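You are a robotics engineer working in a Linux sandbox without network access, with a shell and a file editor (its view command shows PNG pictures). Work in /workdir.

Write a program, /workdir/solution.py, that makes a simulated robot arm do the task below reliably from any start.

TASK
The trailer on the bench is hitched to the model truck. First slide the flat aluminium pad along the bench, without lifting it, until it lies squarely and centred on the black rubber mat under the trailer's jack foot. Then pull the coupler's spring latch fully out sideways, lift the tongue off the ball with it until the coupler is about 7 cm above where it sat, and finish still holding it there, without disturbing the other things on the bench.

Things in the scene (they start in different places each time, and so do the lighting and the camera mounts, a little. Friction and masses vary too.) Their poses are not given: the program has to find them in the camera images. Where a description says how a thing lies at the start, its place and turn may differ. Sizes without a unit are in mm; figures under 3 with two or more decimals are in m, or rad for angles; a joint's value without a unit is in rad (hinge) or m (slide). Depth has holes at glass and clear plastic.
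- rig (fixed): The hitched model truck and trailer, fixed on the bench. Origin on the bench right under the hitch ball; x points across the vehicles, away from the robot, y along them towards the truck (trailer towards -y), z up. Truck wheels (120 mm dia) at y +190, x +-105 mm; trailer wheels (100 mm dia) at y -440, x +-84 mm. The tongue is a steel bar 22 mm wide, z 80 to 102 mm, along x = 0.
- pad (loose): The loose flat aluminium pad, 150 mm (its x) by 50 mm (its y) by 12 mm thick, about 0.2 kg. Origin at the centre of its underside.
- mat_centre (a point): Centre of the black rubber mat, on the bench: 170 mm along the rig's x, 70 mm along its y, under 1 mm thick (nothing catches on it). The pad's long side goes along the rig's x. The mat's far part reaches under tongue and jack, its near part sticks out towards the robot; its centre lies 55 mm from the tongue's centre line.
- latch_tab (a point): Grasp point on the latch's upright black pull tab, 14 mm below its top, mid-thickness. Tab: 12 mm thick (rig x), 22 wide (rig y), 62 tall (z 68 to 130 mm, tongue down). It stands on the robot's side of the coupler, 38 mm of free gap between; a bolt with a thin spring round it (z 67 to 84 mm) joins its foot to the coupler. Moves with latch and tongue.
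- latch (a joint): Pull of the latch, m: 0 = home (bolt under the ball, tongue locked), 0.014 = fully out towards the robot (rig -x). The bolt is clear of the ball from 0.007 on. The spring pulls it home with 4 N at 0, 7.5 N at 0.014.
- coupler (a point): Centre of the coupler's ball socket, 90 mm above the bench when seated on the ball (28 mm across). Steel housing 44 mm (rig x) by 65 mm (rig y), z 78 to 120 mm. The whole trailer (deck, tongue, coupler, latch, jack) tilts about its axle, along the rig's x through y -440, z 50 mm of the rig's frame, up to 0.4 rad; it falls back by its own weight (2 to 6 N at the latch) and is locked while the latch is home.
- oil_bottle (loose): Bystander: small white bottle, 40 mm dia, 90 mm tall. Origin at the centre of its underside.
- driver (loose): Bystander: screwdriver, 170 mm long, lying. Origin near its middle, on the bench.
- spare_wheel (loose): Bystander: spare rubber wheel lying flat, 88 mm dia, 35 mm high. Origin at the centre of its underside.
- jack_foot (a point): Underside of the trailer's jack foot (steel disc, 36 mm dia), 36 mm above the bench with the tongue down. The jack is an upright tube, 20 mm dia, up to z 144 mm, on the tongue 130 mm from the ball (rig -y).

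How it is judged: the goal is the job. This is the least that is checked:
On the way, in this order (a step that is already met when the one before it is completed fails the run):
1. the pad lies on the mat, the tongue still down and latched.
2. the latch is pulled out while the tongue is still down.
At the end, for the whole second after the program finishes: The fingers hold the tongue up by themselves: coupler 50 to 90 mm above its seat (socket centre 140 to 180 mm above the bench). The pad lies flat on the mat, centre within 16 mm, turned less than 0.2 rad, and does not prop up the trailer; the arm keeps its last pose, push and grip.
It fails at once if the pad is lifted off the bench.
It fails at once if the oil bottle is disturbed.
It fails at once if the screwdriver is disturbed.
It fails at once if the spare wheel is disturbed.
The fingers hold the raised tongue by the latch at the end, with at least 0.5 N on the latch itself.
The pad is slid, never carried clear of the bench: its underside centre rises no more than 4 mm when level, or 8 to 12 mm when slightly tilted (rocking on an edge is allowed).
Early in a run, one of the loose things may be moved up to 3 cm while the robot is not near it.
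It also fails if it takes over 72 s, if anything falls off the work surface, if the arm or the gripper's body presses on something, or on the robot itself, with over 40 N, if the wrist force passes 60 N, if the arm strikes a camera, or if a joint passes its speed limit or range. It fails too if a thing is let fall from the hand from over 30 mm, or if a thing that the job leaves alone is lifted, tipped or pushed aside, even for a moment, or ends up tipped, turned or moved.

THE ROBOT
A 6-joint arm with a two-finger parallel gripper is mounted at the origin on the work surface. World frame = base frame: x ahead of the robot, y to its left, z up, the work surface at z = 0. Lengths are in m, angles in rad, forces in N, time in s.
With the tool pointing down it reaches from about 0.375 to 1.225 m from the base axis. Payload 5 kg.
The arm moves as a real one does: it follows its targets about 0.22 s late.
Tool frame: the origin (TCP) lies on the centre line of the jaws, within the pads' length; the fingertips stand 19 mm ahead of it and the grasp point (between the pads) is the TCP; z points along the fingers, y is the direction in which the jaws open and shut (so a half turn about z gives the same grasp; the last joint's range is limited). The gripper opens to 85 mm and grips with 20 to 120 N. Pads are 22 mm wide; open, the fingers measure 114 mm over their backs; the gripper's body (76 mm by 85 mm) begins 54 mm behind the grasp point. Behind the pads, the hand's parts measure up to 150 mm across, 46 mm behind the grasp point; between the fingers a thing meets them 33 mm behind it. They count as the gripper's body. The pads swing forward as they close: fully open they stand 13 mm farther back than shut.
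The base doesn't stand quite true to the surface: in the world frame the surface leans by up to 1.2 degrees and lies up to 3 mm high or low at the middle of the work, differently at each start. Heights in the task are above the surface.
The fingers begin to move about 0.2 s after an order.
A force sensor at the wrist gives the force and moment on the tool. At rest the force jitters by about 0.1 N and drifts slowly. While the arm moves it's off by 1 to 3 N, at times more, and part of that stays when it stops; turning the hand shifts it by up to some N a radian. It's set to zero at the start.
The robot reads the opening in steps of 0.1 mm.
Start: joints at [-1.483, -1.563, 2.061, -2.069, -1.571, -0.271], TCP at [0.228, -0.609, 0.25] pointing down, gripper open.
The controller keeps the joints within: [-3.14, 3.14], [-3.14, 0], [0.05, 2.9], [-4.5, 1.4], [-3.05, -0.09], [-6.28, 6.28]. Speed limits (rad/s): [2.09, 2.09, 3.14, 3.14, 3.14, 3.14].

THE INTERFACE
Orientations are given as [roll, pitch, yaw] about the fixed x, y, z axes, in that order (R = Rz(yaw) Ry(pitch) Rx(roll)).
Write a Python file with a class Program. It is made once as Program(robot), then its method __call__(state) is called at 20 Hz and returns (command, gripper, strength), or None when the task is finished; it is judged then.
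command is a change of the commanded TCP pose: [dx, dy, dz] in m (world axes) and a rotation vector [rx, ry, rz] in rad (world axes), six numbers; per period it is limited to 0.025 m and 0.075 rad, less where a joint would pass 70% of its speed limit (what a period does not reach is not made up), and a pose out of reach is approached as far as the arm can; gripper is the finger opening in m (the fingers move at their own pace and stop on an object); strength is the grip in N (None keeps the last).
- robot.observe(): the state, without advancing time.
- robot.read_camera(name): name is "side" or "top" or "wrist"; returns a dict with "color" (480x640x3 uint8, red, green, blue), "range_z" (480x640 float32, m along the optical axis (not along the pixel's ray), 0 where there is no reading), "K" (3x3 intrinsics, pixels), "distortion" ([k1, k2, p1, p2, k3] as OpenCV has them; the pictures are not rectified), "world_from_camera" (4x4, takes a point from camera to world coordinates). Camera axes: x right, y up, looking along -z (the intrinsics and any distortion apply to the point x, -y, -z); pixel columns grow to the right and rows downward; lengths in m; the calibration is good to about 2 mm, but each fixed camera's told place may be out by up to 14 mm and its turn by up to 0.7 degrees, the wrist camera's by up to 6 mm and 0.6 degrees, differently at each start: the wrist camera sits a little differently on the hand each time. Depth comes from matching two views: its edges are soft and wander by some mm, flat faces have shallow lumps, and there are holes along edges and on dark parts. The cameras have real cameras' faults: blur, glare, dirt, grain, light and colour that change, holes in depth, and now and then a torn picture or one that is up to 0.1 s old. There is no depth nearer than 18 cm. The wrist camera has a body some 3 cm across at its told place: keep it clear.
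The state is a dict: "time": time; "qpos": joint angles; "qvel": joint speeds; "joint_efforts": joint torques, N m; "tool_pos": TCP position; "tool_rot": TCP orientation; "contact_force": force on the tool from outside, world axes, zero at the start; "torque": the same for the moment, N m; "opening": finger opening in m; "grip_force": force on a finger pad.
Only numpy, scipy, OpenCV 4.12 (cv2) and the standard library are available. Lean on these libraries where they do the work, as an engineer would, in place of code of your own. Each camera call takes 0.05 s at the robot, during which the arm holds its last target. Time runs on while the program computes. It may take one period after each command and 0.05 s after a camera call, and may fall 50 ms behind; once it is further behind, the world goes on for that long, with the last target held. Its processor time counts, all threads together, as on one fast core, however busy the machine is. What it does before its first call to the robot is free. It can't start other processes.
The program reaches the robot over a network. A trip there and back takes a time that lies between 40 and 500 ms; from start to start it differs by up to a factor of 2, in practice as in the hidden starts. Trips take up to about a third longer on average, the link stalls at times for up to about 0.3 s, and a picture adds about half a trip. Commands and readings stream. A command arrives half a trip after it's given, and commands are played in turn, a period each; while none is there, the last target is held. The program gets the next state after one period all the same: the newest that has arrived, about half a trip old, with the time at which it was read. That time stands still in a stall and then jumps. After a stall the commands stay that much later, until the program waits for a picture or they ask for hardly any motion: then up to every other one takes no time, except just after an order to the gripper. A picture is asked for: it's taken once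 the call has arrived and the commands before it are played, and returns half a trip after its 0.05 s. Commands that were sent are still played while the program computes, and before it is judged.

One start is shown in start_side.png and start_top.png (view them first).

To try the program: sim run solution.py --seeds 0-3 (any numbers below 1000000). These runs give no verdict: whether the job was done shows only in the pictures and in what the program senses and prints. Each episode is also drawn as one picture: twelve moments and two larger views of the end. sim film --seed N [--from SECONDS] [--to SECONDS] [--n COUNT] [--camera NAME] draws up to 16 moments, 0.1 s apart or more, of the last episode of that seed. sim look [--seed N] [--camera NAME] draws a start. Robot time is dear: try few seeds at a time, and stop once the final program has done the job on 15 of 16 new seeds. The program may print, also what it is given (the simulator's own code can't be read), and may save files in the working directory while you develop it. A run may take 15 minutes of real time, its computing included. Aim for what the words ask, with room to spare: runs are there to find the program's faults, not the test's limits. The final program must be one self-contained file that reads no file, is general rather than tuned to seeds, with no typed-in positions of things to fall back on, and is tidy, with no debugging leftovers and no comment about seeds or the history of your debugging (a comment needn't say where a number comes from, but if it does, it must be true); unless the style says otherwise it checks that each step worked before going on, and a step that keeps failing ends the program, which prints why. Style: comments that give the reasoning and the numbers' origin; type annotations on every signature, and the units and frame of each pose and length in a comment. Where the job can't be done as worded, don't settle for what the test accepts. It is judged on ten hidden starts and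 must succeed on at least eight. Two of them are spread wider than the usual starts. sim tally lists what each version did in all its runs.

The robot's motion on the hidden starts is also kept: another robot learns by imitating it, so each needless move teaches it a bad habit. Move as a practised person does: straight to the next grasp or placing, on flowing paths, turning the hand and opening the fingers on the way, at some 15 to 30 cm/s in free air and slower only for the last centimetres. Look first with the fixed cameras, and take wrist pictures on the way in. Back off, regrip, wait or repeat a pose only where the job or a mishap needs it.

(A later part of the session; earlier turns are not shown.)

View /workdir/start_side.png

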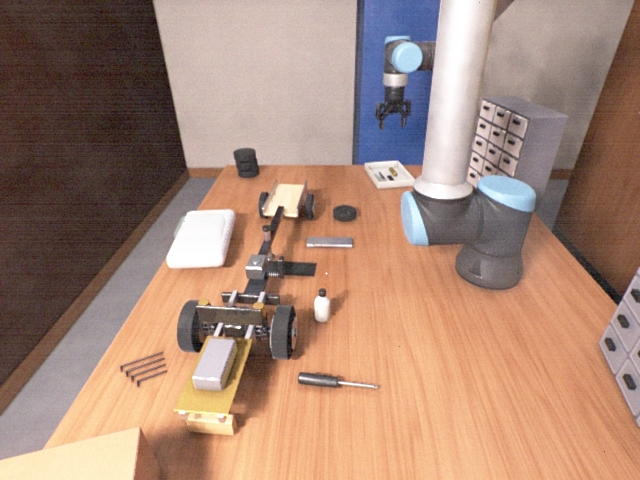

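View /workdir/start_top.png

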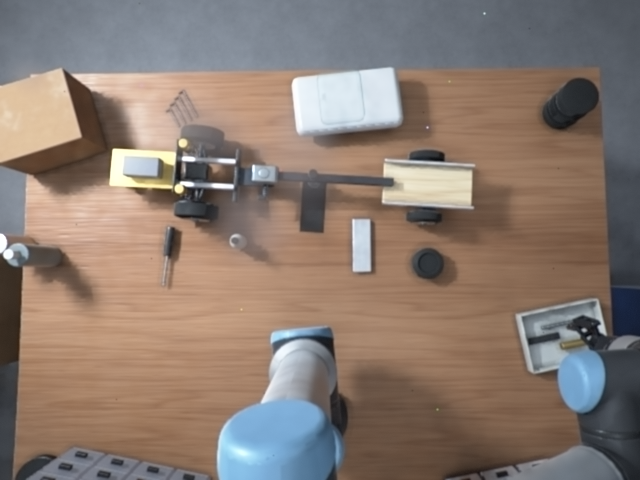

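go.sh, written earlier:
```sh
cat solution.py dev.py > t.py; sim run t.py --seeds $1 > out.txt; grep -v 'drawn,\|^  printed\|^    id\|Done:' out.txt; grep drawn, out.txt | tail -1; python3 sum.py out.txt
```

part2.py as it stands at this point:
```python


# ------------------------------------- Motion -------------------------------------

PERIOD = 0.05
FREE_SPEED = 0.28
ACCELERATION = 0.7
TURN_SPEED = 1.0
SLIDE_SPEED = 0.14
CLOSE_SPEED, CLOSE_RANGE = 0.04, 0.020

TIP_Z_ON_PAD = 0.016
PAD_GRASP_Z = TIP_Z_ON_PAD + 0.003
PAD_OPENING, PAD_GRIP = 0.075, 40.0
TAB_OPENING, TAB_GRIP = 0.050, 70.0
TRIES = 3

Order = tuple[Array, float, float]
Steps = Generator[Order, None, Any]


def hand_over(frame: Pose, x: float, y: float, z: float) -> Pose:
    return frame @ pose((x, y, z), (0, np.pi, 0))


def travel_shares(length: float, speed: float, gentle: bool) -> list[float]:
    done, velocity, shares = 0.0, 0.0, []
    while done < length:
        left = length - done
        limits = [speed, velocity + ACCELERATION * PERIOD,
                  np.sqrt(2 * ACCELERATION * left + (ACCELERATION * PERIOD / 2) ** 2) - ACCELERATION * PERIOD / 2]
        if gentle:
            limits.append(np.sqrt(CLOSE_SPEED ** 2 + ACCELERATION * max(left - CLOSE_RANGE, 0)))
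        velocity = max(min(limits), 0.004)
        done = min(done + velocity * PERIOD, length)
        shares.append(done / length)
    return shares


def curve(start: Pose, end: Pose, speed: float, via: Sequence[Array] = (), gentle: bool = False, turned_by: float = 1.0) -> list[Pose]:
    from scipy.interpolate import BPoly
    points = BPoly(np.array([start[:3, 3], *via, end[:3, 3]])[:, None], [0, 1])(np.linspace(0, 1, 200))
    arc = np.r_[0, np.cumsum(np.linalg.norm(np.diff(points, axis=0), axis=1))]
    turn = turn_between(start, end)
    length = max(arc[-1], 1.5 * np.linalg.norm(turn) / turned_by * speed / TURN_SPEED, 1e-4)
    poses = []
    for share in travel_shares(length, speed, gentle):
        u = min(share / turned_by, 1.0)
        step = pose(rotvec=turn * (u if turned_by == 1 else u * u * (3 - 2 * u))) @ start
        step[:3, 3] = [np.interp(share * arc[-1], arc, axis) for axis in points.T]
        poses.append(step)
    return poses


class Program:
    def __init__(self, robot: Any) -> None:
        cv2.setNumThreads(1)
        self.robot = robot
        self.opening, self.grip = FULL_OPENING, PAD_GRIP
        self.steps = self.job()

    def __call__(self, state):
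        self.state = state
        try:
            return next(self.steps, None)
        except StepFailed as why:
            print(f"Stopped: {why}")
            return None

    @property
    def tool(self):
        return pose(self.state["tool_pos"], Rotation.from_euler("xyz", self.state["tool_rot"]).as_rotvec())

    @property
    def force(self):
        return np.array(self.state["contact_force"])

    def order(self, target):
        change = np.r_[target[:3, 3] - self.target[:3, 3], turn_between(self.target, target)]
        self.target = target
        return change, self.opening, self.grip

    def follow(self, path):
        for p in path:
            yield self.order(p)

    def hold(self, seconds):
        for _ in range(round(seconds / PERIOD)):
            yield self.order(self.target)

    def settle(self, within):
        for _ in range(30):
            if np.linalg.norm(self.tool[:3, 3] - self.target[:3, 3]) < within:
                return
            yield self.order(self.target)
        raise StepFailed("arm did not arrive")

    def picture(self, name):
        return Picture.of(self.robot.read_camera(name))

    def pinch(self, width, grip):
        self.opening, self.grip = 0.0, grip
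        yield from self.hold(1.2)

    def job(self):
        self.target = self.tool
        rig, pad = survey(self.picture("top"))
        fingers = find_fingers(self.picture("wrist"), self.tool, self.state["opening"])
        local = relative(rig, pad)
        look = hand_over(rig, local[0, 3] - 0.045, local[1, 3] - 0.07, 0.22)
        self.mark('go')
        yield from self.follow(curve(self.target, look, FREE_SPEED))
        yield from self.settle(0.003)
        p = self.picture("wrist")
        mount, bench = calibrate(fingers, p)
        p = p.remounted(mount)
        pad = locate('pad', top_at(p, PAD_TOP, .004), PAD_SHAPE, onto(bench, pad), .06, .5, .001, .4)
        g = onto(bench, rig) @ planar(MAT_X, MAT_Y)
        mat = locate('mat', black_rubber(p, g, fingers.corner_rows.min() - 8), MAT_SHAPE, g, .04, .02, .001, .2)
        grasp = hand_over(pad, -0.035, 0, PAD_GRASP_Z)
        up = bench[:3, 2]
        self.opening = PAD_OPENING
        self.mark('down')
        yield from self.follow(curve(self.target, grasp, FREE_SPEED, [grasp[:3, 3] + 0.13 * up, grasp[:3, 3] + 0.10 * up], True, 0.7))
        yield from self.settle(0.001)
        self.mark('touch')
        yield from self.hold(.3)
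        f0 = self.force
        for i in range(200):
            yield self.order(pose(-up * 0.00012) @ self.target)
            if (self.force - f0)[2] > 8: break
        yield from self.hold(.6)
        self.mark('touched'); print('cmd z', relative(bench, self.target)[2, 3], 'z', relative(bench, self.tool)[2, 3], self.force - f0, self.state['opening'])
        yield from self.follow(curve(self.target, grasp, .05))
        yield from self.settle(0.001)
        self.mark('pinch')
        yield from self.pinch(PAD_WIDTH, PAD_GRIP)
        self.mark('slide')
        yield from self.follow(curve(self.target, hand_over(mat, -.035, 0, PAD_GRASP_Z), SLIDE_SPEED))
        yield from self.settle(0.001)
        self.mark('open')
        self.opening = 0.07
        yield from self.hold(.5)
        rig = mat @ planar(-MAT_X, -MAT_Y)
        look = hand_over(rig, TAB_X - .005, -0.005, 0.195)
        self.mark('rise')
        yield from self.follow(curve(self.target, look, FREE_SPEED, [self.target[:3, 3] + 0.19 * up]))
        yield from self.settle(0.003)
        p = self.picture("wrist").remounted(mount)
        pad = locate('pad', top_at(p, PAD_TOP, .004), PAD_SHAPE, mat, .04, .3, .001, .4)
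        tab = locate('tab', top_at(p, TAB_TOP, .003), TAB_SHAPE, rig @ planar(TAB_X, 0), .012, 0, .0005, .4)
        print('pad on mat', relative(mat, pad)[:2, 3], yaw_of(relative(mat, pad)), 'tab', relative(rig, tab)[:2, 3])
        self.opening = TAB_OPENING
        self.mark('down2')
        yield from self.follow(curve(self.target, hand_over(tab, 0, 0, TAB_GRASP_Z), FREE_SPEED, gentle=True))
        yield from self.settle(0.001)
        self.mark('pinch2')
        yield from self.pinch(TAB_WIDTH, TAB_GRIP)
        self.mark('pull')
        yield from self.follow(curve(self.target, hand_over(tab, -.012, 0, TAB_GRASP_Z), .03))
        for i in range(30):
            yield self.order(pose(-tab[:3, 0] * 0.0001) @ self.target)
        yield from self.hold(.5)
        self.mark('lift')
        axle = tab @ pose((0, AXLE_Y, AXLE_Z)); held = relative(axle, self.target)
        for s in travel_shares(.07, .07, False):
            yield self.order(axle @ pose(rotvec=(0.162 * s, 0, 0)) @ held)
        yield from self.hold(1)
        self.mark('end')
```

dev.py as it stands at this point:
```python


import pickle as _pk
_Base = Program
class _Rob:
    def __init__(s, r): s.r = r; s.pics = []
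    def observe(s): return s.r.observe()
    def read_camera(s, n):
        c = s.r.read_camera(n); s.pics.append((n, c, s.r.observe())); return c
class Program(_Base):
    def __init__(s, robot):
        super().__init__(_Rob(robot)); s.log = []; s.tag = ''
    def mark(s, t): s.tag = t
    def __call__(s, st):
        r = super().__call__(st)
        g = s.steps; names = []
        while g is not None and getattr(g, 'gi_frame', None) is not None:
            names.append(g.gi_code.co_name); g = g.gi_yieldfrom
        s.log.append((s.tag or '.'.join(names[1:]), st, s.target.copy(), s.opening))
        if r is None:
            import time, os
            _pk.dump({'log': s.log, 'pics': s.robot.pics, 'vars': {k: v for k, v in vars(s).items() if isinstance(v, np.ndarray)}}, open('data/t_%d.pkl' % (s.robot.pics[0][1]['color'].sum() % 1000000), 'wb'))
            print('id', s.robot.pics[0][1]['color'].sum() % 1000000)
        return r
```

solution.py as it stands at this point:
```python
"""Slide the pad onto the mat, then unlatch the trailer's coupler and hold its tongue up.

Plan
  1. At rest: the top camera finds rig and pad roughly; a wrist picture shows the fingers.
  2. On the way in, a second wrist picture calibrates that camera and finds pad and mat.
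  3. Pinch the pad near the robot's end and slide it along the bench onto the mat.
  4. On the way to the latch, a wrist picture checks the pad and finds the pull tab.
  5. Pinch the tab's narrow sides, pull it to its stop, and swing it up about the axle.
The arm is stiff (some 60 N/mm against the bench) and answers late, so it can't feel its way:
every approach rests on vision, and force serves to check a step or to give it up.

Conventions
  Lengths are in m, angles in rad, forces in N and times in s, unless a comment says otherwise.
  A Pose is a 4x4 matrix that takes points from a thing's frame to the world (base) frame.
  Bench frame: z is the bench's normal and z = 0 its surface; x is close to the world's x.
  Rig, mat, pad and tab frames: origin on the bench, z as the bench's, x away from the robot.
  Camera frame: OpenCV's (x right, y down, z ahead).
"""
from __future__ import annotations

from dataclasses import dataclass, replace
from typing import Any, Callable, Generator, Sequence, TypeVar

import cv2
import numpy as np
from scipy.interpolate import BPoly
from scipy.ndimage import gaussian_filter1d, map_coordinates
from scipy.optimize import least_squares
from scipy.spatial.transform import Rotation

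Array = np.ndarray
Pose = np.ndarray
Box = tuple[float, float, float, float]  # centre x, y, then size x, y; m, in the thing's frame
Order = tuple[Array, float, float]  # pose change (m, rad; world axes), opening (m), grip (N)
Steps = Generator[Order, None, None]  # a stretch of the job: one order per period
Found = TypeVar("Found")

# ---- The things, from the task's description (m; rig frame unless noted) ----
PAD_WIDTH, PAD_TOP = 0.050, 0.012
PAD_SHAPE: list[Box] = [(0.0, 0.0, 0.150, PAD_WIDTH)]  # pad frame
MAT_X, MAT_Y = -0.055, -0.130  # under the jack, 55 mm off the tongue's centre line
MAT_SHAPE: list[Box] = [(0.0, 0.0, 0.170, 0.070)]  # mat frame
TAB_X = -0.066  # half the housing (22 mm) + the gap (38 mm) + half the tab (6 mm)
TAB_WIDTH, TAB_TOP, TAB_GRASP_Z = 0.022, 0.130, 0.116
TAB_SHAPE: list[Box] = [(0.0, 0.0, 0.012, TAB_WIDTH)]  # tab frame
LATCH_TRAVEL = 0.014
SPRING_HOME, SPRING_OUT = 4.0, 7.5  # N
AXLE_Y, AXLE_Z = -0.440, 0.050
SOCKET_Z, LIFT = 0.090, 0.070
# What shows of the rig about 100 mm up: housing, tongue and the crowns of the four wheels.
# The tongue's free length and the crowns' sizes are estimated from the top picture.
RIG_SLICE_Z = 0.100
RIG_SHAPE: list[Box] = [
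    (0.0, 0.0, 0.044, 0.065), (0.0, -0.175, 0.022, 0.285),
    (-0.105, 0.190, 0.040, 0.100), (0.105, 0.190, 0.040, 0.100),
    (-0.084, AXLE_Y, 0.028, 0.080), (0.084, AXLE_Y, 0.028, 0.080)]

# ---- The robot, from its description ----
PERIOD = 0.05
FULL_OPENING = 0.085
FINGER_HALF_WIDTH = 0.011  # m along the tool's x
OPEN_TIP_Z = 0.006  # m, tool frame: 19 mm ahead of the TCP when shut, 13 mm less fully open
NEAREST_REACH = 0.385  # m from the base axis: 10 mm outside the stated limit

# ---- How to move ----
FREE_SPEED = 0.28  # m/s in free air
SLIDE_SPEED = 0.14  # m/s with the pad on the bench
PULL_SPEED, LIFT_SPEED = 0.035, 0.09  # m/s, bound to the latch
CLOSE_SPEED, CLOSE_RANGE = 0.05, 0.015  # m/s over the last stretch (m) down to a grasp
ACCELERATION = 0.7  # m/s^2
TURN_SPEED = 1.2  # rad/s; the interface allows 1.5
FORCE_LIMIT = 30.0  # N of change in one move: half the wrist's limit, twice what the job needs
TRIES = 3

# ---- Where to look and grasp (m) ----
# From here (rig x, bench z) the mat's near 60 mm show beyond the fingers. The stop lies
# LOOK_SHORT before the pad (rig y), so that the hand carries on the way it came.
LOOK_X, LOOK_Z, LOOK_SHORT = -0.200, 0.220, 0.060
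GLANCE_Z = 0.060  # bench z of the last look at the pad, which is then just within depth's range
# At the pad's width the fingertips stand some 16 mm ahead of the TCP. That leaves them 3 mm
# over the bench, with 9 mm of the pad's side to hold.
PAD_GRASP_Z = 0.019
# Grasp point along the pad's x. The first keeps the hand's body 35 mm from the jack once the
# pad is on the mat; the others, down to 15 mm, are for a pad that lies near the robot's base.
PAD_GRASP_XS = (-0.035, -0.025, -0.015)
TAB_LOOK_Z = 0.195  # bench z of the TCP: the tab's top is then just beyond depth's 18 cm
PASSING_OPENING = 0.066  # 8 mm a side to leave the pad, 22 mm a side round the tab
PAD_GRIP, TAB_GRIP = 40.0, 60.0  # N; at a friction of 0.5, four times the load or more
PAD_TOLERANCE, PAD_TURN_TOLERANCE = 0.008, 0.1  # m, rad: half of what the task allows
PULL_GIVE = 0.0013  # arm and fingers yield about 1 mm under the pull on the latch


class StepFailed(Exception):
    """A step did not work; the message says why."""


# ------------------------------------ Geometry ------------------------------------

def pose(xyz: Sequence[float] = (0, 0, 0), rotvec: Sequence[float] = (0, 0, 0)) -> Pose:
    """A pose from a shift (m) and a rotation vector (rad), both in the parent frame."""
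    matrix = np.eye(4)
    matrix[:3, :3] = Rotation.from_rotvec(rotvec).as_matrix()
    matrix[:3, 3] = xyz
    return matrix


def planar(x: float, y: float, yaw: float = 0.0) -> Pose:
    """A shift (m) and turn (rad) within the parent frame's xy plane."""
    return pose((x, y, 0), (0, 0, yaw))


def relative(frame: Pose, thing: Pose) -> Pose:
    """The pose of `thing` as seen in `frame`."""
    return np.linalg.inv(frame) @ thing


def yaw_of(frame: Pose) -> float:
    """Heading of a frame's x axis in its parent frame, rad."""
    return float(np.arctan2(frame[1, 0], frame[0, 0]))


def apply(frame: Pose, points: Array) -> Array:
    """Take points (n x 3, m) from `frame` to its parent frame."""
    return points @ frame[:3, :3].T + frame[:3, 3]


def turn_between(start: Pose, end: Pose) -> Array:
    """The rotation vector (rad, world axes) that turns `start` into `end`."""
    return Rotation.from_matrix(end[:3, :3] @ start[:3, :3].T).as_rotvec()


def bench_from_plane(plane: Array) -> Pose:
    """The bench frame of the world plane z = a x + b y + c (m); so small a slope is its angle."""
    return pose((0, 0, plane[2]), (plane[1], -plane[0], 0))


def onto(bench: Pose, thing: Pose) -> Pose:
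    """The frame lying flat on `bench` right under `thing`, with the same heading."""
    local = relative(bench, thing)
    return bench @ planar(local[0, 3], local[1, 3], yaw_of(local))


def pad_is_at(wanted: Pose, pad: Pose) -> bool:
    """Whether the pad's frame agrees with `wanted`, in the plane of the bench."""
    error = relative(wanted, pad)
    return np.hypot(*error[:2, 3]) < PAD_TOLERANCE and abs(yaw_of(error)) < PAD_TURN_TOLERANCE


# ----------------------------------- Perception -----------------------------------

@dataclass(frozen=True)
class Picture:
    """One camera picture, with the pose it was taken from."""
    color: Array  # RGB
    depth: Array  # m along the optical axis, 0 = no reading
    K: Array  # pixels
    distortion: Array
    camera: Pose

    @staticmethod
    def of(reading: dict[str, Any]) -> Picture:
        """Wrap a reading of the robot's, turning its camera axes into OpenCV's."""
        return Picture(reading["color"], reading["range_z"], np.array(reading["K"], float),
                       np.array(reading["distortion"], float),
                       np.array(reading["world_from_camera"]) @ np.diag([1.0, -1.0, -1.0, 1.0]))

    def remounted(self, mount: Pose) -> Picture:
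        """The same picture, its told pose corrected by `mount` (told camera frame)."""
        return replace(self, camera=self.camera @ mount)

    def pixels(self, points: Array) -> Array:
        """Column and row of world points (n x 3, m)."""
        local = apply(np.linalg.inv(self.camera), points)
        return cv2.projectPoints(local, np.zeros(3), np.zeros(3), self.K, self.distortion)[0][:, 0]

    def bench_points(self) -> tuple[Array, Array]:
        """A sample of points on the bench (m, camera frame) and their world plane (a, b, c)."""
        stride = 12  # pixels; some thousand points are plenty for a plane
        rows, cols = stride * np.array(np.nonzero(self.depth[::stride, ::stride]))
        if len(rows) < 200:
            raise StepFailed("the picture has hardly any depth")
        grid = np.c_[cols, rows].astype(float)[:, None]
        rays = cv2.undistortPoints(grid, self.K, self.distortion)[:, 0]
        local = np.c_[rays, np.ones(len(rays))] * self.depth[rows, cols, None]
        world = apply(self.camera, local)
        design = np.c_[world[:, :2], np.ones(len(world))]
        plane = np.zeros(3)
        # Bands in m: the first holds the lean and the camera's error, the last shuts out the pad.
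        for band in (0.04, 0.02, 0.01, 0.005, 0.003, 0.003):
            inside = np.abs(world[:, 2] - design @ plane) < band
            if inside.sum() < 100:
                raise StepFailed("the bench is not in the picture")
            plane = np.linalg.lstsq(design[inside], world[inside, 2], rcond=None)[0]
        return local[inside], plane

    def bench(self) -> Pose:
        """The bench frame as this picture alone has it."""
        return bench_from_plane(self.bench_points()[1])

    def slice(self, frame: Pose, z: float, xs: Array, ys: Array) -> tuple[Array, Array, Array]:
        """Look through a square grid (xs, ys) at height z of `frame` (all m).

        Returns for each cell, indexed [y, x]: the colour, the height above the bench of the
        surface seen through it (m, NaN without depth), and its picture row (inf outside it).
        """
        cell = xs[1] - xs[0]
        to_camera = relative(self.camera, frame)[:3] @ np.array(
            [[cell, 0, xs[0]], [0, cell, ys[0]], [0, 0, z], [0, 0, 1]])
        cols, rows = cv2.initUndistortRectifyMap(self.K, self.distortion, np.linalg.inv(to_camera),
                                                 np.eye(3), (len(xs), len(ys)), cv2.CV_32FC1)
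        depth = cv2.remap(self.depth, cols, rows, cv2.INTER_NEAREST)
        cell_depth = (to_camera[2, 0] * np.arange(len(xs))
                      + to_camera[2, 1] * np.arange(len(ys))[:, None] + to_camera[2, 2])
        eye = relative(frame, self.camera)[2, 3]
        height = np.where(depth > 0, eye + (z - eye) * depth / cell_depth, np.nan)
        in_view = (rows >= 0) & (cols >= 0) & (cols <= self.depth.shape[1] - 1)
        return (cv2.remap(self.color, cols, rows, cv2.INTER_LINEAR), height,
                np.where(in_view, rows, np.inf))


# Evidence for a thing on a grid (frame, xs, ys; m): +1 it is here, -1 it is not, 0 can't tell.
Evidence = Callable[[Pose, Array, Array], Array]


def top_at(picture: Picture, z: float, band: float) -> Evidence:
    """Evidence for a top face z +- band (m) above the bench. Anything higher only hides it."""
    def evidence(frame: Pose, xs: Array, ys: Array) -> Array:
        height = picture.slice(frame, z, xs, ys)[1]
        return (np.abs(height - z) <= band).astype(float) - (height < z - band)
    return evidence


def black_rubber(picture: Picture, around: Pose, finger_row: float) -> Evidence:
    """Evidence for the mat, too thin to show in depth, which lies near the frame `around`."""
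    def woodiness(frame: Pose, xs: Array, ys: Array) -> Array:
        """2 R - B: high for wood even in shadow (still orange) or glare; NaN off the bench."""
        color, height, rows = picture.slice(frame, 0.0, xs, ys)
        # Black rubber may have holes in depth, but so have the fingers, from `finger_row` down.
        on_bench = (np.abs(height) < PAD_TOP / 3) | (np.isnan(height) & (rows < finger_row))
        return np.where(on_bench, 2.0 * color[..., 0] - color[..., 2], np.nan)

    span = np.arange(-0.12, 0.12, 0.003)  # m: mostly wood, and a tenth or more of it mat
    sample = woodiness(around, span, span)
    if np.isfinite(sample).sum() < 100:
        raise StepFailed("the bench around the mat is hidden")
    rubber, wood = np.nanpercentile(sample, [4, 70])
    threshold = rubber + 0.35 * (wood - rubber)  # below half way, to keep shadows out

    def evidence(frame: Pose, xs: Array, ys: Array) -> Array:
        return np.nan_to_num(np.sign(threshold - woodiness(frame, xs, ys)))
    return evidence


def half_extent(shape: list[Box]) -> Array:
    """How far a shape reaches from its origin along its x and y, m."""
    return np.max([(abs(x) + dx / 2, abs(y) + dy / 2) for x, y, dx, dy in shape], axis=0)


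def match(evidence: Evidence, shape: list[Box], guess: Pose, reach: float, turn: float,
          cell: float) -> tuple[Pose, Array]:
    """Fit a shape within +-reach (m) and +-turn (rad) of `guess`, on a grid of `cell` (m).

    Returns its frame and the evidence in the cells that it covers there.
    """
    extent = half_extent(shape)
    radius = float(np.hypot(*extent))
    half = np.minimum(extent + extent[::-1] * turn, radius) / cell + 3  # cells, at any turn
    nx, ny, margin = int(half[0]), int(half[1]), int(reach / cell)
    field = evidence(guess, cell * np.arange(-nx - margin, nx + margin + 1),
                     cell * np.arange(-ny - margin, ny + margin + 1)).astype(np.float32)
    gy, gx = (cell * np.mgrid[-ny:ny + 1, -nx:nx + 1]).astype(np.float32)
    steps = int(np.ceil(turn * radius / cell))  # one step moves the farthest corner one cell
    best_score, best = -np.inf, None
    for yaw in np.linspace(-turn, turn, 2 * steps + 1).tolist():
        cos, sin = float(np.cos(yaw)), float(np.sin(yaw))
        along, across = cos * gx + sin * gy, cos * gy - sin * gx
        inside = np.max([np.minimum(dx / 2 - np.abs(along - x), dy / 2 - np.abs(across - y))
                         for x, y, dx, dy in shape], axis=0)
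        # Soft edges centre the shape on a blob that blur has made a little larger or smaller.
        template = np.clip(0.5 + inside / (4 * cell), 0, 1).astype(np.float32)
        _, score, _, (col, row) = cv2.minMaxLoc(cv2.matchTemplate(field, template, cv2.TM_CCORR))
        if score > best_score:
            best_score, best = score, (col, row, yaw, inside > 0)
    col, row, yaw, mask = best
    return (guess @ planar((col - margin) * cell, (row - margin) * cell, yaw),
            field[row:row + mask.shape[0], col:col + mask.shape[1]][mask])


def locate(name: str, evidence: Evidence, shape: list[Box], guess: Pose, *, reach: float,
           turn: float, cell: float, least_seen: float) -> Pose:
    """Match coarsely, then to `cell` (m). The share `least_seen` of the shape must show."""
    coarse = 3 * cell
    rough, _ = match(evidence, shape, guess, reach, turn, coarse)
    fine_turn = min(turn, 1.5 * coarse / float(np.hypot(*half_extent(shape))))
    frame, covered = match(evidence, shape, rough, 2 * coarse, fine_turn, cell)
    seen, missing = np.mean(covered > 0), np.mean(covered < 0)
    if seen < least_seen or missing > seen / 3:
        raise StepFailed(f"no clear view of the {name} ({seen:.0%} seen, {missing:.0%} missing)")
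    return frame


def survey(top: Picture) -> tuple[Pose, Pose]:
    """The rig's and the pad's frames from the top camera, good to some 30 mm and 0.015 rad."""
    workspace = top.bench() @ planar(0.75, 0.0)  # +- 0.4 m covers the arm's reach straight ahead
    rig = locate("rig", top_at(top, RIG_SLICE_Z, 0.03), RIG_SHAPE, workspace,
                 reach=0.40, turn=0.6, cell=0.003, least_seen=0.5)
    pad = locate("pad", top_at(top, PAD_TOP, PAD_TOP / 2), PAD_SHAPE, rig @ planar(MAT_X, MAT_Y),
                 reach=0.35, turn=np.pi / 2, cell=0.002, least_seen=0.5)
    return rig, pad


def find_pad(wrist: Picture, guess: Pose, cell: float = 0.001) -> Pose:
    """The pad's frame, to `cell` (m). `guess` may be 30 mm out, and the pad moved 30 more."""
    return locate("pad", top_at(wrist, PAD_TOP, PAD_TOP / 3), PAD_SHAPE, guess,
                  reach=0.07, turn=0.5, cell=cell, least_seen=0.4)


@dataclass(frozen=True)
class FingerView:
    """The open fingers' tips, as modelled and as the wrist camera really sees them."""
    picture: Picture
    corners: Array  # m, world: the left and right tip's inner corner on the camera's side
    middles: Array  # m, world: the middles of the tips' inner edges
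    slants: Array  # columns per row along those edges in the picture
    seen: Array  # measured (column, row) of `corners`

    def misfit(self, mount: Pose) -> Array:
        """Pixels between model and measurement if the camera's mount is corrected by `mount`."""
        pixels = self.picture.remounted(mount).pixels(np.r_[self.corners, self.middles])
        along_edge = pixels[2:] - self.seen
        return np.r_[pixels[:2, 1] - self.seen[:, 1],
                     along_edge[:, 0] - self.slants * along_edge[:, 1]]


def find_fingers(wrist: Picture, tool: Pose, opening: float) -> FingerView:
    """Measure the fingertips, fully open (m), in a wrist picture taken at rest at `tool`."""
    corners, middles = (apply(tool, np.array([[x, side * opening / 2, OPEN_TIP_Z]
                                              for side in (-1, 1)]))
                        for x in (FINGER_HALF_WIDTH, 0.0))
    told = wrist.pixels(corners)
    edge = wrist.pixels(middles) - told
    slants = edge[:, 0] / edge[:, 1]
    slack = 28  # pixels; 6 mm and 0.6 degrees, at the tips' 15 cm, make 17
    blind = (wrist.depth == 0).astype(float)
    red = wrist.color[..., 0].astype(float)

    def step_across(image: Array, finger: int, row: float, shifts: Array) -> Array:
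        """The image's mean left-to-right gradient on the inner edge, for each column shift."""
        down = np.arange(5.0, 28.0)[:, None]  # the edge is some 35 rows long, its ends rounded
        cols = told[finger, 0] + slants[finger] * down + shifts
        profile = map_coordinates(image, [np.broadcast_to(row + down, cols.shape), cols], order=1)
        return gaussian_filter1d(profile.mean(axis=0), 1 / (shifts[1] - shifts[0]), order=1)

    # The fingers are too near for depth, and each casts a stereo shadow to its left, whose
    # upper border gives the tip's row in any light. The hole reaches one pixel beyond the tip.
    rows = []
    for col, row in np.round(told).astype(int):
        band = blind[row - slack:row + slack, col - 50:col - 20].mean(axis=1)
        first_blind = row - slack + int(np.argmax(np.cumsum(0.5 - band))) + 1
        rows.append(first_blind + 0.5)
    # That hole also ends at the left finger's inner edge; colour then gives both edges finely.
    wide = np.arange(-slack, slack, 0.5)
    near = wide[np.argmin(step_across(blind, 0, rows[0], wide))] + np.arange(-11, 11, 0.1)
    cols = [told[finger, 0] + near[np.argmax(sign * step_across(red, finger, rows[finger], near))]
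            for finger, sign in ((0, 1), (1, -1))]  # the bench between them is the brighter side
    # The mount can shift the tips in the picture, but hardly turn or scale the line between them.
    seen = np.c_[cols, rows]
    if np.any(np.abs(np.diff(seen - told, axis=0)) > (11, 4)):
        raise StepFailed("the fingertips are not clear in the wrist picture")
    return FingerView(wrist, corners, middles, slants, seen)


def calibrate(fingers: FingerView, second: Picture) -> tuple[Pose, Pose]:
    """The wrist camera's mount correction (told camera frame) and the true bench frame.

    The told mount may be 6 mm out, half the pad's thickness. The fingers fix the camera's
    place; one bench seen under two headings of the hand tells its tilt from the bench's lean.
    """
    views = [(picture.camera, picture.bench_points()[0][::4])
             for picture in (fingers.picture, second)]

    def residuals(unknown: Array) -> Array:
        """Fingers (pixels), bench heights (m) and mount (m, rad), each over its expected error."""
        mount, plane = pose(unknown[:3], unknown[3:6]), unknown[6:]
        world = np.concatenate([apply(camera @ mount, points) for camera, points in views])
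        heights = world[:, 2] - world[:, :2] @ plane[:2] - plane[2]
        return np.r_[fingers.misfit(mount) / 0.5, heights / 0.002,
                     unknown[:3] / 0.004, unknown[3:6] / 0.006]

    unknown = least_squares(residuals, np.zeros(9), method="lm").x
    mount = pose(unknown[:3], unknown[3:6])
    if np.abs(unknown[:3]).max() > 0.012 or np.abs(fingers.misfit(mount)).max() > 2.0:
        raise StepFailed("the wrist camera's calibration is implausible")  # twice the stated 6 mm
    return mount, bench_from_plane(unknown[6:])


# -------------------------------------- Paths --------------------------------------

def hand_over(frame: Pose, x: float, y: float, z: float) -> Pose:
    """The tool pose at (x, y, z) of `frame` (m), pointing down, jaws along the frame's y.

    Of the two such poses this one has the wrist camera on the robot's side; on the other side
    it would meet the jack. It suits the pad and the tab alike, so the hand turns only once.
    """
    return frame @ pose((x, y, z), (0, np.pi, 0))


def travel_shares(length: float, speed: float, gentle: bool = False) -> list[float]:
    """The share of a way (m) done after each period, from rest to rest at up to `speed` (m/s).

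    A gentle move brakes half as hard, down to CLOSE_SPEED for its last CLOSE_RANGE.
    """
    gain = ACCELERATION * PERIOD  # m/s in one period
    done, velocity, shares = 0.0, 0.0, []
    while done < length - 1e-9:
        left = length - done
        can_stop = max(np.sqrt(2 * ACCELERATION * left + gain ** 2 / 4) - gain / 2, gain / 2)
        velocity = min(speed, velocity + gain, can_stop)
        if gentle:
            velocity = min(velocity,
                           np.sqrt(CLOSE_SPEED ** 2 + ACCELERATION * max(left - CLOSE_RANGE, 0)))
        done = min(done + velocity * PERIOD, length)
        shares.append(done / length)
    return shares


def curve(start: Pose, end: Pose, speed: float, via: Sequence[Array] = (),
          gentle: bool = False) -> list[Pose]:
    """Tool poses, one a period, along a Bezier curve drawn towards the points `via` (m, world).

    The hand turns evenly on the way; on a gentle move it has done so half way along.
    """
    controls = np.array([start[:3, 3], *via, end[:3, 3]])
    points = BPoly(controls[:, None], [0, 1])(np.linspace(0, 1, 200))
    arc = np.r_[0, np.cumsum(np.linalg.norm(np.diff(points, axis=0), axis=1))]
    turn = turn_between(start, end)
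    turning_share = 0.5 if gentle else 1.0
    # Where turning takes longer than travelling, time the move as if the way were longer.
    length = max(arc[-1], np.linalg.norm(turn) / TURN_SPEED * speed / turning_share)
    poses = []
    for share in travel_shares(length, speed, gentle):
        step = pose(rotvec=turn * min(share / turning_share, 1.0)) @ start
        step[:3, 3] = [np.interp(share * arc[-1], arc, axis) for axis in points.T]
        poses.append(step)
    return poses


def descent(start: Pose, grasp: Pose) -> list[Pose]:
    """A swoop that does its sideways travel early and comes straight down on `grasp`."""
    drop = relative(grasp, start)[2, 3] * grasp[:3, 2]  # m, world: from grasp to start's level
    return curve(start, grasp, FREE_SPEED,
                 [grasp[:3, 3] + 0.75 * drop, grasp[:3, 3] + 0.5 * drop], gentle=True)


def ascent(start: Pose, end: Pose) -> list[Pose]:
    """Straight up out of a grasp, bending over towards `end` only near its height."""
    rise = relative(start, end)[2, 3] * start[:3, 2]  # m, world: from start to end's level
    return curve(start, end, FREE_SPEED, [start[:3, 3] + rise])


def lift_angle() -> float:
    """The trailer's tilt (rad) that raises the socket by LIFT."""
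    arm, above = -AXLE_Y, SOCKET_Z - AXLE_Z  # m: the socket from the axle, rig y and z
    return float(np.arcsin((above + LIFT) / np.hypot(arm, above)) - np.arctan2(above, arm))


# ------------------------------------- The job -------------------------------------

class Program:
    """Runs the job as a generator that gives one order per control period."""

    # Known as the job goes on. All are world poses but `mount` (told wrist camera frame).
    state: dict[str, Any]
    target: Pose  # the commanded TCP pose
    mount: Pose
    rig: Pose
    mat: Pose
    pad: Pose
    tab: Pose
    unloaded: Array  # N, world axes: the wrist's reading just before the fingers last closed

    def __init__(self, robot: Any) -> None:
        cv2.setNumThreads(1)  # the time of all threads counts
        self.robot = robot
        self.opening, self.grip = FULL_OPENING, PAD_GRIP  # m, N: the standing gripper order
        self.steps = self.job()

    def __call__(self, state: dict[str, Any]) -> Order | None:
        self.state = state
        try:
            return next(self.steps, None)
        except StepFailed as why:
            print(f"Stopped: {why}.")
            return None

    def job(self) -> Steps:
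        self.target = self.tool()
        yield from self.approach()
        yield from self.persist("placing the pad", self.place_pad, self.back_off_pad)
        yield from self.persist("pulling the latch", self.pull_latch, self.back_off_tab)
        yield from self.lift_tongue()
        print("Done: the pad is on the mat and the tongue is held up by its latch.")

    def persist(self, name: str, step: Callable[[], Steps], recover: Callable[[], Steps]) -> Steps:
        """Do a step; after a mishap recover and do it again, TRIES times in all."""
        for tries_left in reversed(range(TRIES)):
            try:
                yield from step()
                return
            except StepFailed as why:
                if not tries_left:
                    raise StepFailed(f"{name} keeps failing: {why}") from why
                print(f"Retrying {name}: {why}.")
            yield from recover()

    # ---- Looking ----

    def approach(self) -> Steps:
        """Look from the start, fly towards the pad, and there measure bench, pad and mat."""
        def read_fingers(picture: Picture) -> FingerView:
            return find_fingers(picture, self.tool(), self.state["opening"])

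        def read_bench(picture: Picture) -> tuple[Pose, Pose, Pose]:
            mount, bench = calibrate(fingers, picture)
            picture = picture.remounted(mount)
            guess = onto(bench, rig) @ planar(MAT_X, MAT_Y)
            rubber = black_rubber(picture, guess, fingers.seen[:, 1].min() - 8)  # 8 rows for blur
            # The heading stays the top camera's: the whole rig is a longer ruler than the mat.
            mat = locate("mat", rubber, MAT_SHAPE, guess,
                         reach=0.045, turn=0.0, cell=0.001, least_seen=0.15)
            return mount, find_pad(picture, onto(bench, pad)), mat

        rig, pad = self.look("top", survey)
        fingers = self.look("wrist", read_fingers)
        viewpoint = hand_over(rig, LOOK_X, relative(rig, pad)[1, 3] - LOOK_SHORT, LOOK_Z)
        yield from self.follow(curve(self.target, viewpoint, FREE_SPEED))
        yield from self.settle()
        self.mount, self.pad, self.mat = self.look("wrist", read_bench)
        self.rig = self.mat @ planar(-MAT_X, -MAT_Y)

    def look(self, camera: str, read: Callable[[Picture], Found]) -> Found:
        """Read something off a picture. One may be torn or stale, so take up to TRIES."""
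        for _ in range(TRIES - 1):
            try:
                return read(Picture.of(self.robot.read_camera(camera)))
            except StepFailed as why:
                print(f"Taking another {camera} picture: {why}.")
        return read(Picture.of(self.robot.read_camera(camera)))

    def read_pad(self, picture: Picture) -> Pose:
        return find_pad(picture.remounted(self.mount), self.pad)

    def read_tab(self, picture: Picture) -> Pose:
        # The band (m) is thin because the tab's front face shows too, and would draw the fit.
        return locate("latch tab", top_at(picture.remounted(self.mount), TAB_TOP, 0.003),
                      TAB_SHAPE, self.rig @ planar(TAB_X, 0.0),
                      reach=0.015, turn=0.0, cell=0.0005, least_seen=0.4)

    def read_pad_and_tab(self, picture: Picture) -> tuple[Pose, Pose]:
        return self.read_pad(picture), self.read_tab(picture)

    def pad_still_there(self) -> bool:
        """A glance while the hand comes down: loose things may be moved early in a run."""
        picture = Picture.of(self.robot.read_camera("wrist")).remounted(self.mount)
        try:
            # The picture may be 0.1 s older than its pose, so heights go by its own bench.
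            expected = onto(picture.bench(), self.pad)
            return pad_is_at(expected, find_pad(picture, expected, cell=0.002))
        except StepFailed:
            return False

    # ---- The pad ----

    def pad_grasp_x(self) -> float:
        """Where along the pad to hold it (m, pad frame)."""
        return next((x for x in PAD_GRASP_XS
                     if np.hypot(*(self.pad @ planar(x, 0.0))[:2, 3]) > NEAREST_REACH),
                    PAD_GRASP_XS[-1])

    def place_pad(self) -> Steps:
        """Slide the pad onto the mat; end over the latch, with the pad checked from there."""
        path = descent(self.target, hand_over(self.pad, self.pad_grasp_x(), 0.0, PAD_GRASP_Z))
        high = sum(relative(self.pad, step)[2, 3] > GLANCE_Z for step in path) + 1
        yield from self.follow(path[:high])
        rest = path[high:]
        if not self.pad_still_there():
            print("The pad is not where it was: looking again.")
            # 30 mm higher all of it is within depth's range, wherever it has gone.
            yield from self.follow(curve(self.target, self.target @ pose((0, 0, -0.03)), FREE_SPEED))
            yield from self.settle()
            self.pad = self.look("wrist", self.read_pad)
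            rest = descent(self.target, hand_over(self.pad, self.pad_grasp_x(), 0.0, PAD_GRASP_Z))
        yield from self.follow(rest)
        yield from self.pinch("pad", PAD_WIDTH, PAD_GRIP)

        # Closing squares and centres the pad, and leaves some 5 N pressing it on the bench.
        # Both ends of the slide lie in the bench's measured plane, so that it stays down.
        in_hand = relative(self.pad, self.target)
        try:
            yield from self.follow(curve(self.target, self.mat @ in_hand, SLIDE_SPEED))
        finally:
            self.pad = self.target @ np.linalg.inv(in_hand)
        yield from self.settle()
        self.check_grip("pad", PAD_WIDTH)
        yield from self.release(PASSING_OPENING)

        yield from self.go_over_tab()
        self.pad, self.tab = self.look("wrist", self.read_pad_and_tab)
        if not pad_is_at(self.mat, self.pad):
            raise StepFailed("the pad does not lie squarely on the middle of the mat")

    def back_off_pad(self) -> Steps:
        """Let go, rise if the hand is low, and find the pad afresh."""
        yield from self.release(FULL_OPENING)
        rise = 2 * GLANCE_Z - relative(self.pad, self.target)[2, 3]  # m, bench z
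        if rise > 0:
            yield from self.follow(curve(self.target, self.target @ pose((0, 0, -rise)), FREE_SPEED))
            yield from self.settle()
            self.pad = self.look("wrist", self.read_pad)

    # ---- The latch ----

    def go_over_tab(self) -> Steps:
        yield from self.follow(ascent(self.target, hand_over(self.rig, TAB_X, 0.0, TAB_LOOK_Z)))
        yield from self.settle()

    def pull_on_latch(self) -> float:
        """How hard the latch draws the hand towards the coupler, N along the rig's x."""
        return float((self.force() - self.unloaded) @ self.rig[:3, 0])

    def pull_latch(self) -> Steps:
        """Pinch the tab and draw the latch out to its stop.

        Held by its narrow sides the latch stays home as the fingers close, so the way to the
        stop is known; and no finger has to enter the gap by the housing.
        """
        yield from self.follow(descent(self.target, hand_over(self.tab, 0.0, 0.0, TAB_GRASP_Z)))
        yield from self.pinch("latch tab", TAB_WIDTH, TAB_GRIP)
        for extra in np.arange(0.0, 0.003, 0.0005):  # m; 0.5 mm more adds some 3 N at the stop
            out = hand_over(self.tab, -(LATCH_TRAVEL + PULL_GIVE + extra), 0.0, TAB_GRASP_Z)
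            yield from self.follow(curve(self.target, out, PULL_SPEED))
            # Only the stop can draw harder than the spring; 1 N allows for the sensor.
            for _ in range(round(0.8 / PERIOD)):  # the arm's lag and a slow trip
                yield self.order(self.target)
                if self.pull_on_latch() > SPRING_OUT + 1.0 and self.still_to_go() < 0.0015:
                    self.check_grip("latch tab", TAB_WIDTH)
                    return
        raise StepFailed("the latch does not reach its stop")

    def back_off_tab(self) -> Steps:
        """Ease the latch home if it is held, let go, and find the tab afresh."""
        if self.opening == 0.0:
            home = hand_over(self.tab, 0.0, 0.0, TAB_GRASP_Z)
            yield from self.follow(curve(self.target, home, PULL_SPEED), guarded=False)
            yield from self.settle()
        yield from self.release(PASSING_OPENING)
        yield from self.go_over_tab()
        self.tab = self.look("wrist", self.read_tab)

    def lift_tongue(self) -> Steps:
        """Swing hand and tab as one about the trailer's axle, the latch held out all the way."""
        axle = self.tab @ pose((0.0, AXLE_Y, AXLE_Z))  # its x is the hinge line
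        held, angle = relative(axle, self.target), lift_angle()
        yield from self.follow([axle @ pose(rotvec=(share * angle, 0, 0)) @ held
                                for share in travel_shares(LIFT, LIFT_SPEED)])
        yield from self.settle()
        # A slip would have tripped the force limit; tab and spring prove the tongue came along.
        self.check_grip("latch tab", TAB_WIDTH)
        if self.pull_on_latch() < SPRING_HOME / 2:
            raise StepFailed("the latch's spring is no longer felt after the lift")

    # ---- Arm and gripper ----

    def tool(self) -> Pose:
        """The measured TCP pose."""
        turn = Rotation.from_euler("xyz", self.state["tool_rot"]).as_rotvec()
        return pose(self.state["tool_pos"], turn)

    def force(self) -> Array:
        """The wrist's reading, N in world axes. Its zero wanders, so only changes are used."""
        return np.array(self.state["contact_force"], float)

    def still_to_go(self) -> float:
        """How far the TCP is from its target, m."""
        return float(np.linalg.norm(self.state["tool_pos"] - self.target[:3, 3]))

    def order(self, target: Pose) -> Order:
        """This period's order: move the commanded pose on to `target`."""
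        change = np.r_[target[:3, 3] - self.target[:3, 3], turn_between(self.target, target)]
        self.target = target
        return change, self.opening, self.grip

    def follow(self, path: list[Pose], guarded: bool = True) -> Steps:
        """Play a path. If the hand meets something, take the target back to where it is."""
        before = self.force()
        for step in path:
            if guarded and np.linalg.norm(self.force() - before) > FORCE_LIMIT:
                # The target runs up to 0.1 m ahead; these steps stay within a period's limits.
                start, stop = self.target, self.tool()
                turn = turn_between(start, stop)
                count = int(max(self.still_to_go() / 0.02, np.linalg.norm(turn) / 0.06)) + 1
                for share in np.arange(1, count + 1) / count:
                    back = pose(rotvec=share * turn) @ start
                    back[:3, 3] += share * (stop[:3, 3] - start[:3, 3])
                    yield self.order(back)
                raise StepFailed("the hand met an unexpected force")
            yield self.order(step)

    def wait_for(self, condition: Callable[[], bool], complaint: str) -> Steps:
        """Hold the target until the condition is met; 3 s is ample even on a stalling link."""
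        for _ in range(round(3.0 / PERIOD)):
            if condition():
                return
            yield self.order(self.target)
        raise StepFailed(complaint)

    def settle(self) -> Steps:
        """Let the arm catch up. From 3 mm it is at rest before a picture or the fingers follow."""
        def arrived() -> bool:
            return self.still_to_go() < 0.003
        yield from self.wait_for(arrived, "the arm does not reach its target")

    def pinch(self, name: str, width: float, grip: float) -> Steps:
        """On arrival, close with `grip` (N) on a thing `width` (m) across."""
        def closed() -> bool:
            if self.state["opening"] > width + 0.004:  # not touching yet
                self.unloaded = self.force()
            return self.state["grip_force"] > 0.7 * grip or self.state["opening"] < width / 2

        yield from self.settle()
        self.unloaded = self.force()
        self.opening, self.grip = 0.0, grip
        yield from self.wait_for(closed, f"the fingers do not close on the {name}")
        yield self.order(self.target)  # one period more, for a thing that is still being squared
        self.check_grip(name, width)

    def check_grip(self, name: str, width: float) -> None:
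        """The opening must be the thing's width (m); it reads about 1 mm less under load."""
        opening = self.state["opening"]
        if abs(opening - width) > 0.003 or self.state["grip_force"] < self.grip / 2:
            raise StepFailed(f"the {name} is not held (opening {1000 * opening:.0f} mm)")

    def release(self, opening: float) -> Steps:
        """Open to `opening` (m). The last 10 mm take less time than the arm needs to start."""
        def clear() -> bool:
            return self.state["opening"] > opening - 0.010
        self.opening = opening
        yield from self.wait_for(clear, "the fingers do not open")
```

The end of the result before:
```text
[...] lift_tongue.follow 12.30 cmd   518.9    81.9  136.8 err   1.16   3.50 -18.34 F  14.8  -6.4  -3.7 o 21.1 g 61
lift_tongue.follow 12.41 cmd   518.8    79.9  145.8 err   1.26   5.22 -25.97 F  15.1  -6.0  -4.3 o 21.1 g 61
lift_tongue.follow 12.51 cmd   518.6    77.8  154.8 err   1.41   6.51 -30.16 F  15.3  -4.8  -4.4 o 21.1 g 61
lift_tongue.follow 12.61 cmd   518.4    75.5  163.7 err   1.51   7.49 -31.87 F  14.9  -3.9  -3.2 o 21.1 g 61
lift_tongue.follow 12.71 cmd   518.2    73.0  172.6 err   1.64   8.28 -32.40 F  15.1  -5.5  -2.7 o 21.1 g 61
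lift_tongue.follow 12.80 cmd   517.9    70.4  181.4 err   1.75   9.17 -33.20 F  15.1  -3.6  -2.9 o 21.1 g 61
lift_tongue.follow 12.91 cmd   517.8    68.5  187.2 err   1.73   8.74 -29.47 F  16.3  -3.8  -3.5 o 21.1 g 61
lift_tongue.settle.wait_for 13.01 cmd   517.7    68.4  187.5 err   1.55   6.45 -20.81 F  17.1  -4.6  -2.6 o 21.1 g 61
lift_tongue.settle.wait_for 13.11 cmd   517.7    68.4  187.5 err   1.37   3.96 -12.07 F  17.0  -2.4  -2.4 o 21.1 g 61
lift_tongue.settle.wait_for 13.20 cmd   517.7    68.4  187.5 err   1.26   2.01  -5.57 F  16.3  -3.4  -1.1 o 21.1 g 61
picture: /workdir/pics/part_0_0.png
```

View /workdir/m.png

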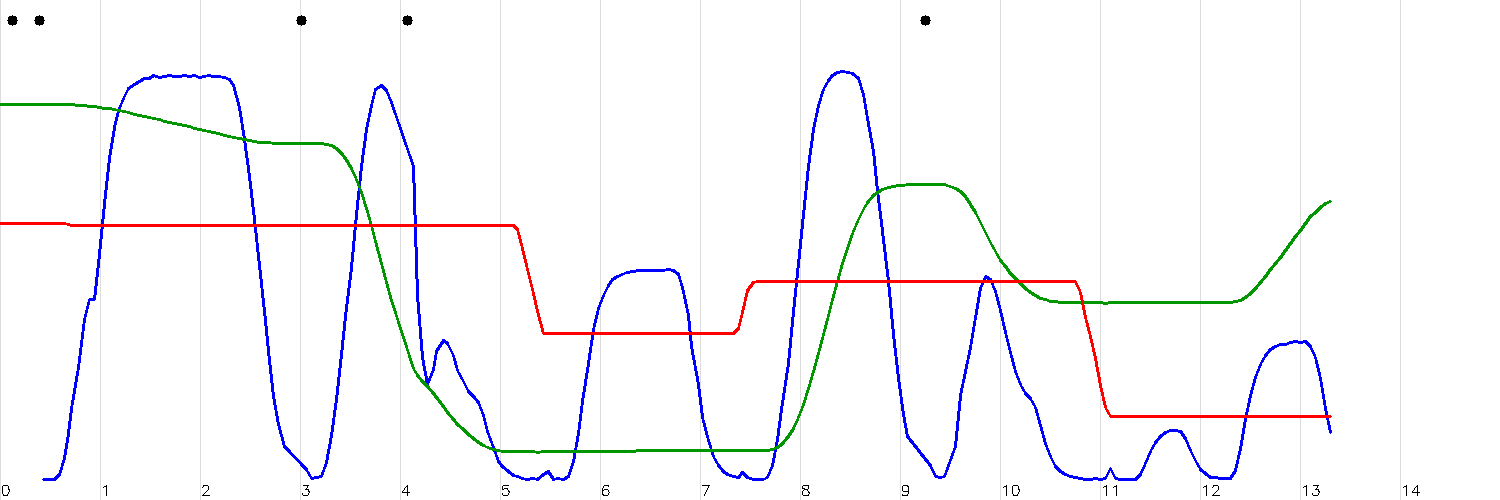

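```bash
cd /workdir; python3 - <<'E'
s=open('solution.py').read()
def rep(a,b):
    global s
    assert s.count(a)==1,a
    s=s.replace(a,b)
rep('''FORCE_LIMIT = 30.0  # N of change in one move: half the wrist's limit, twice what the job needs''',
    '''FORCE_LIMIT = 35.0  # N of change in one move; the pull makes some 20, the wrist bears 60''')
rep("four times the load or more","three times the load or more")
rep('''    tab: Pose
''','''    tab: Pose
    over_tab: Picture  # the latest wrist picture from above the latch
''')
rep('''        print("Done: the pad is on the mat and the tongue is held up by its latch.")
''','''        off = relative(self.mat, self.pad)
        print(f"Done: the pad lies {1000 * np.hypot(*off[:2, 3]):.0f} mm and "
              f"{abs(yaw_of(off)):.2f} rad off the mat's centre; the tongue is held up, "
              f"its latch pulled with {self.pull_on_latch():.0f} N.")
''')
a=s.index('    def look(self'); b=s.index('    def read_pad(self')
s=s[:a]+'''    def picture(self, camera: str) -> Picture:
        return Picture.of(self.robot.read_camera(camera))

    def look(self, camera: str, read: Callable[[Picture], Found],
             first: Picture | None = None) -> Found:
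        """Read something off a picture. One may be torn or stale, so try up to TRIES of them."""
        picture = first or self.picture(camera)
        for _ in range(TRIES - 1):
            try:
                return read(picture)
            except StepFailed as why:
                print(f"Taking another {camera} picture: {why}.")
            picture = self.picture(camera)
        return read(picture)

'''+s[b:]
rep('''    def read_pad_and_tab(self, picture: Picture) -> tuple[Pose, Pose]:
        return self.read_pad(picture), self.read_tab(picture)

''','')
rep('''Picture.of(self.robot.read_camera("wrist")).remounted''','''self.picture("wrist").remounted''')
rep('''self.pad, self.tab = self.look("wrist", self.read_pad_and_tab)''','''self.pad = self.look("wrist", self.read_pad, self.over_tab)''')
rep('''    def go_over_tab(self) -> Steps:
        yield from self.follow(ascent(self.target, hand_over(self.rig, TAB_X, 0.0, TAB_LOOK_Z)))
        yield from self.settle()
''','''    def go_over_tab(self) -> Steps:
        """Rise over the latch, where one picture shows both the tab and the mat."""
        yield from self.follow(ascent(self.target, hand_over(self.rig, TAB_X, 0.0, TAB_LOOK_Z)))
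        yield from self.settle()
        self.over_tab = self.picture("wrist")
''')
rep('''        """
        yield from self.follow(descent(self.target, hand_over(self.tab''','''        """
        self.tab = self.look("wrist", self.read_tab, self.over_tab)
        yield from self.follow(descent(self.target, hand_over(self.tab''')
rep('''        yield from self.go_over_tab()
        self.tab = self.look("wrist", self.read_tab)
''','''        yield from self.go_over_tab()
''')
rep("let go, and find the tab afresh.","let go, and rise for a new picture.")
rep('''            # 30 mm higher all of it is within depth's range, wherever it has gone.
            yield from self.follow(curve(self.target, self.target @ pose((0, 0, -0.03)), FREE_SPEED))
            yield from self.settle()
            self.pad = self.look("wrist", self.read_pad)
''','''            yield from self.look_at_pad_again()
''')
a=s.index('    def back_off_pad'); b=s.index('    # ---- The latch')
s=s[:a]+'''    def look_at_pad_again(self) -> Steps:
        """Find the pad afresh, rising straight up first if the hand is too low to see it."""
        rise = max(PAD_LOOK_Z - relative(self.pad, self.target)[2, 3], 0.0)  # m, bench z
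        yield from self.follow(curve(self.target, self.target @ pose((0, 0, -rise)), FREE_SPEED))
        yield from self.settle()
        self.pad = self.look("wrist", self.read_pad)

    def back_off_pad(self) -> Steps:
        """Let go and see where the pad has got to."""
        yield from self.release(FULL_OPENING)
        yield from self.look_at_pad_again()

'''+s[b:]
rep('''GLANCE_Z = 0.060  # bench z of the last look at the pad, which is then just within depth's range
''','''GLANCE_Z = 0.060  # bench z of the target at the last glance; the hand lags some 40 mm higher
PAD_LOOK_Z = 0.100  # bench z of the TCP: the pad is then some 3 cm beyond depth's 18 cm
''')
open('solution.py','w').write(s)
E
awk 'length>100' solution.py
python3 - <<'E'
s=open('dev.py').read()
s=s.replace("            import time, os\n","            for n in ('top','wrist'): s.robot.read_camera(n)\n")
open('dev.py','w').write(s)
E
cat > fault.py <<'E'


_Dev = Program
class Program(_Dev):
    n = 0; m = 0
    def approach(s):
        yield from super().approach()
        s.pad = s.pad @ planar(0.012, -0.027, 0.1)   # as if the pad had been moved
    def place_pad(s):
        s.n += 1; true = s.mat
        if s.n == 1:
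            s.mat = true @ planar(-0.012, -0.014, 0.12)
            g = s.go_over_tab
            def back():
                s.mat = true; yield from g()
            s.go_over_tab = back
            try: yield from super().place_pad()
            finally: del s.go_over_tab
        else: yield from super().place_pad()
    def check_grip(s, name, width):
        if name == 'latch tab':
            s.m += 1
            if s.m == 2: raise StepFailed('injected')
        super().check_grip(name, width)
E
cat solution.py dev.py fault.py > tf.py; sim run tf.py --seeds 4; bash go.sh 5-10
```

```text
seed 4: ran (28.15 s, 0.13 s of it while the program computed)
  peaks (forces smoothed over 0.04 s; joint_speed as a share of its limit): {'wrist_N': 16.86, 'joint_speed': 0.51}
  printed:
    The pad is not where it was: looking again.
    Retrying placing the pad: the pad does not lie squarely on the middle of the mat.
    Retrying pulling the latch: injected.
    Done: the pad lies 0 mm and 0.00 rad off the mat's centre; the tongue is held up, its latch pulled with 14 N.
    id 256349
seed 4 drawn, picture: /workdir/pics/film_14_4.png
1 run
seed 5: ran (14.89 s, 0.12 s of it while the program computed)
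  peaks (forces smoothed over 0.04 s; joint_speed as a share of its limit): {'wrist_N': 15.7, 'joint_speed': 0.5}
seed 6: ran (14.92 s, 0.12 s of it while the program computed)
  peaks (forces smoothed over 0.04 s; joint_speed as a share of its limit): {'wrist_N': 17.1, 'joint_speed': 0.54}
seed 7: ran (14.49 s, 0.12 s of it while the program computed)
  peaks (forces smoothed over 0.04 s; joint_speed as a share of its limit): {'wrist_N': 17.56, 'joint_speed': 0.48}
seed 8: ran (14.74 s, 0.11 s of it while the program computed)
  peaks (forces smoothed over 0.04 s; joint_speed as a share of its limit): {'wrist_N': 18.41, 'joint_speed': 0.5}
seed 9: ran (14.98 s, 0.11 s of it while the program computed)
  peaks (forces smoothed over 0.04 s; joint_speed as a share of its limit): {'wrist_N': 19.22, 'joint_speed': 0.52}
seed 10: ran (15.23 s, 0.12 s of it while the program computed)
  peaks (forces smoothed over 0.04 s; joint_speed as a share of its limit): {'wrist_N': 17.56, 'joint_speed': 0.5}
6 run
seed 10 drawn, picture: /workdir/pics/film_20_10.png
5 T 13.3 pad 0.0 1.0 -0.000 tab -72.0 -0.0 pics 7  slideFz 1.6..11.5 lat 3.7 | pinch [-2.  6.  5.] pulled [10.  5. -5.] end [13.  4. -5.] rise 67.8
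6 T 13.3 pad -0.0 1.0 -0.000 tab -71.0 -0.5 pics 7  slideFz 2.7..6.5 lat 2.6 | pinch [-3.  9.  8.] pulled [ 9. 10. -3.] end [12. 10. -4.] rise 67.7
7 T 12.9 pad 1.0 0.9 0.013 tab -69.5 0.0 pics 7  slideFz 2.3..9.2 lat 4.0 | pinch [-5. 10. 12.] pulled [10. 10. -2.] end [12. 11. -1.] rise 68.0
8 T 13.2 pad 0.0 1.0 -0.000 tab -72.5 0.0 pics 7  slideFz 4.3..6.8 lat 3.6 | pinch [-4.  8. 10.] pulled [11.  6. -5.] end [16.  8. -3.] rise 67.8
9 T 13.3 pad -0.0 0.0 0.000 tab -71.0 -1.0 pics 7  slideFz -0.9..10.3 lat 3.7 | pinch [-5. 11. 12.] pulled [ 9. 10.  0.] end [15. 12. -1.] rise 68.0
10 T 13.6 pad 0.0 1.0 -0.000 tab -73.0 -1.0 pics 7  slideFz -0.7..7.1 lat 3.3 | pinch [-4. 10.  9.] pulled [10.  9. -4.] end [13. 10. -1.] rise 67.4
```

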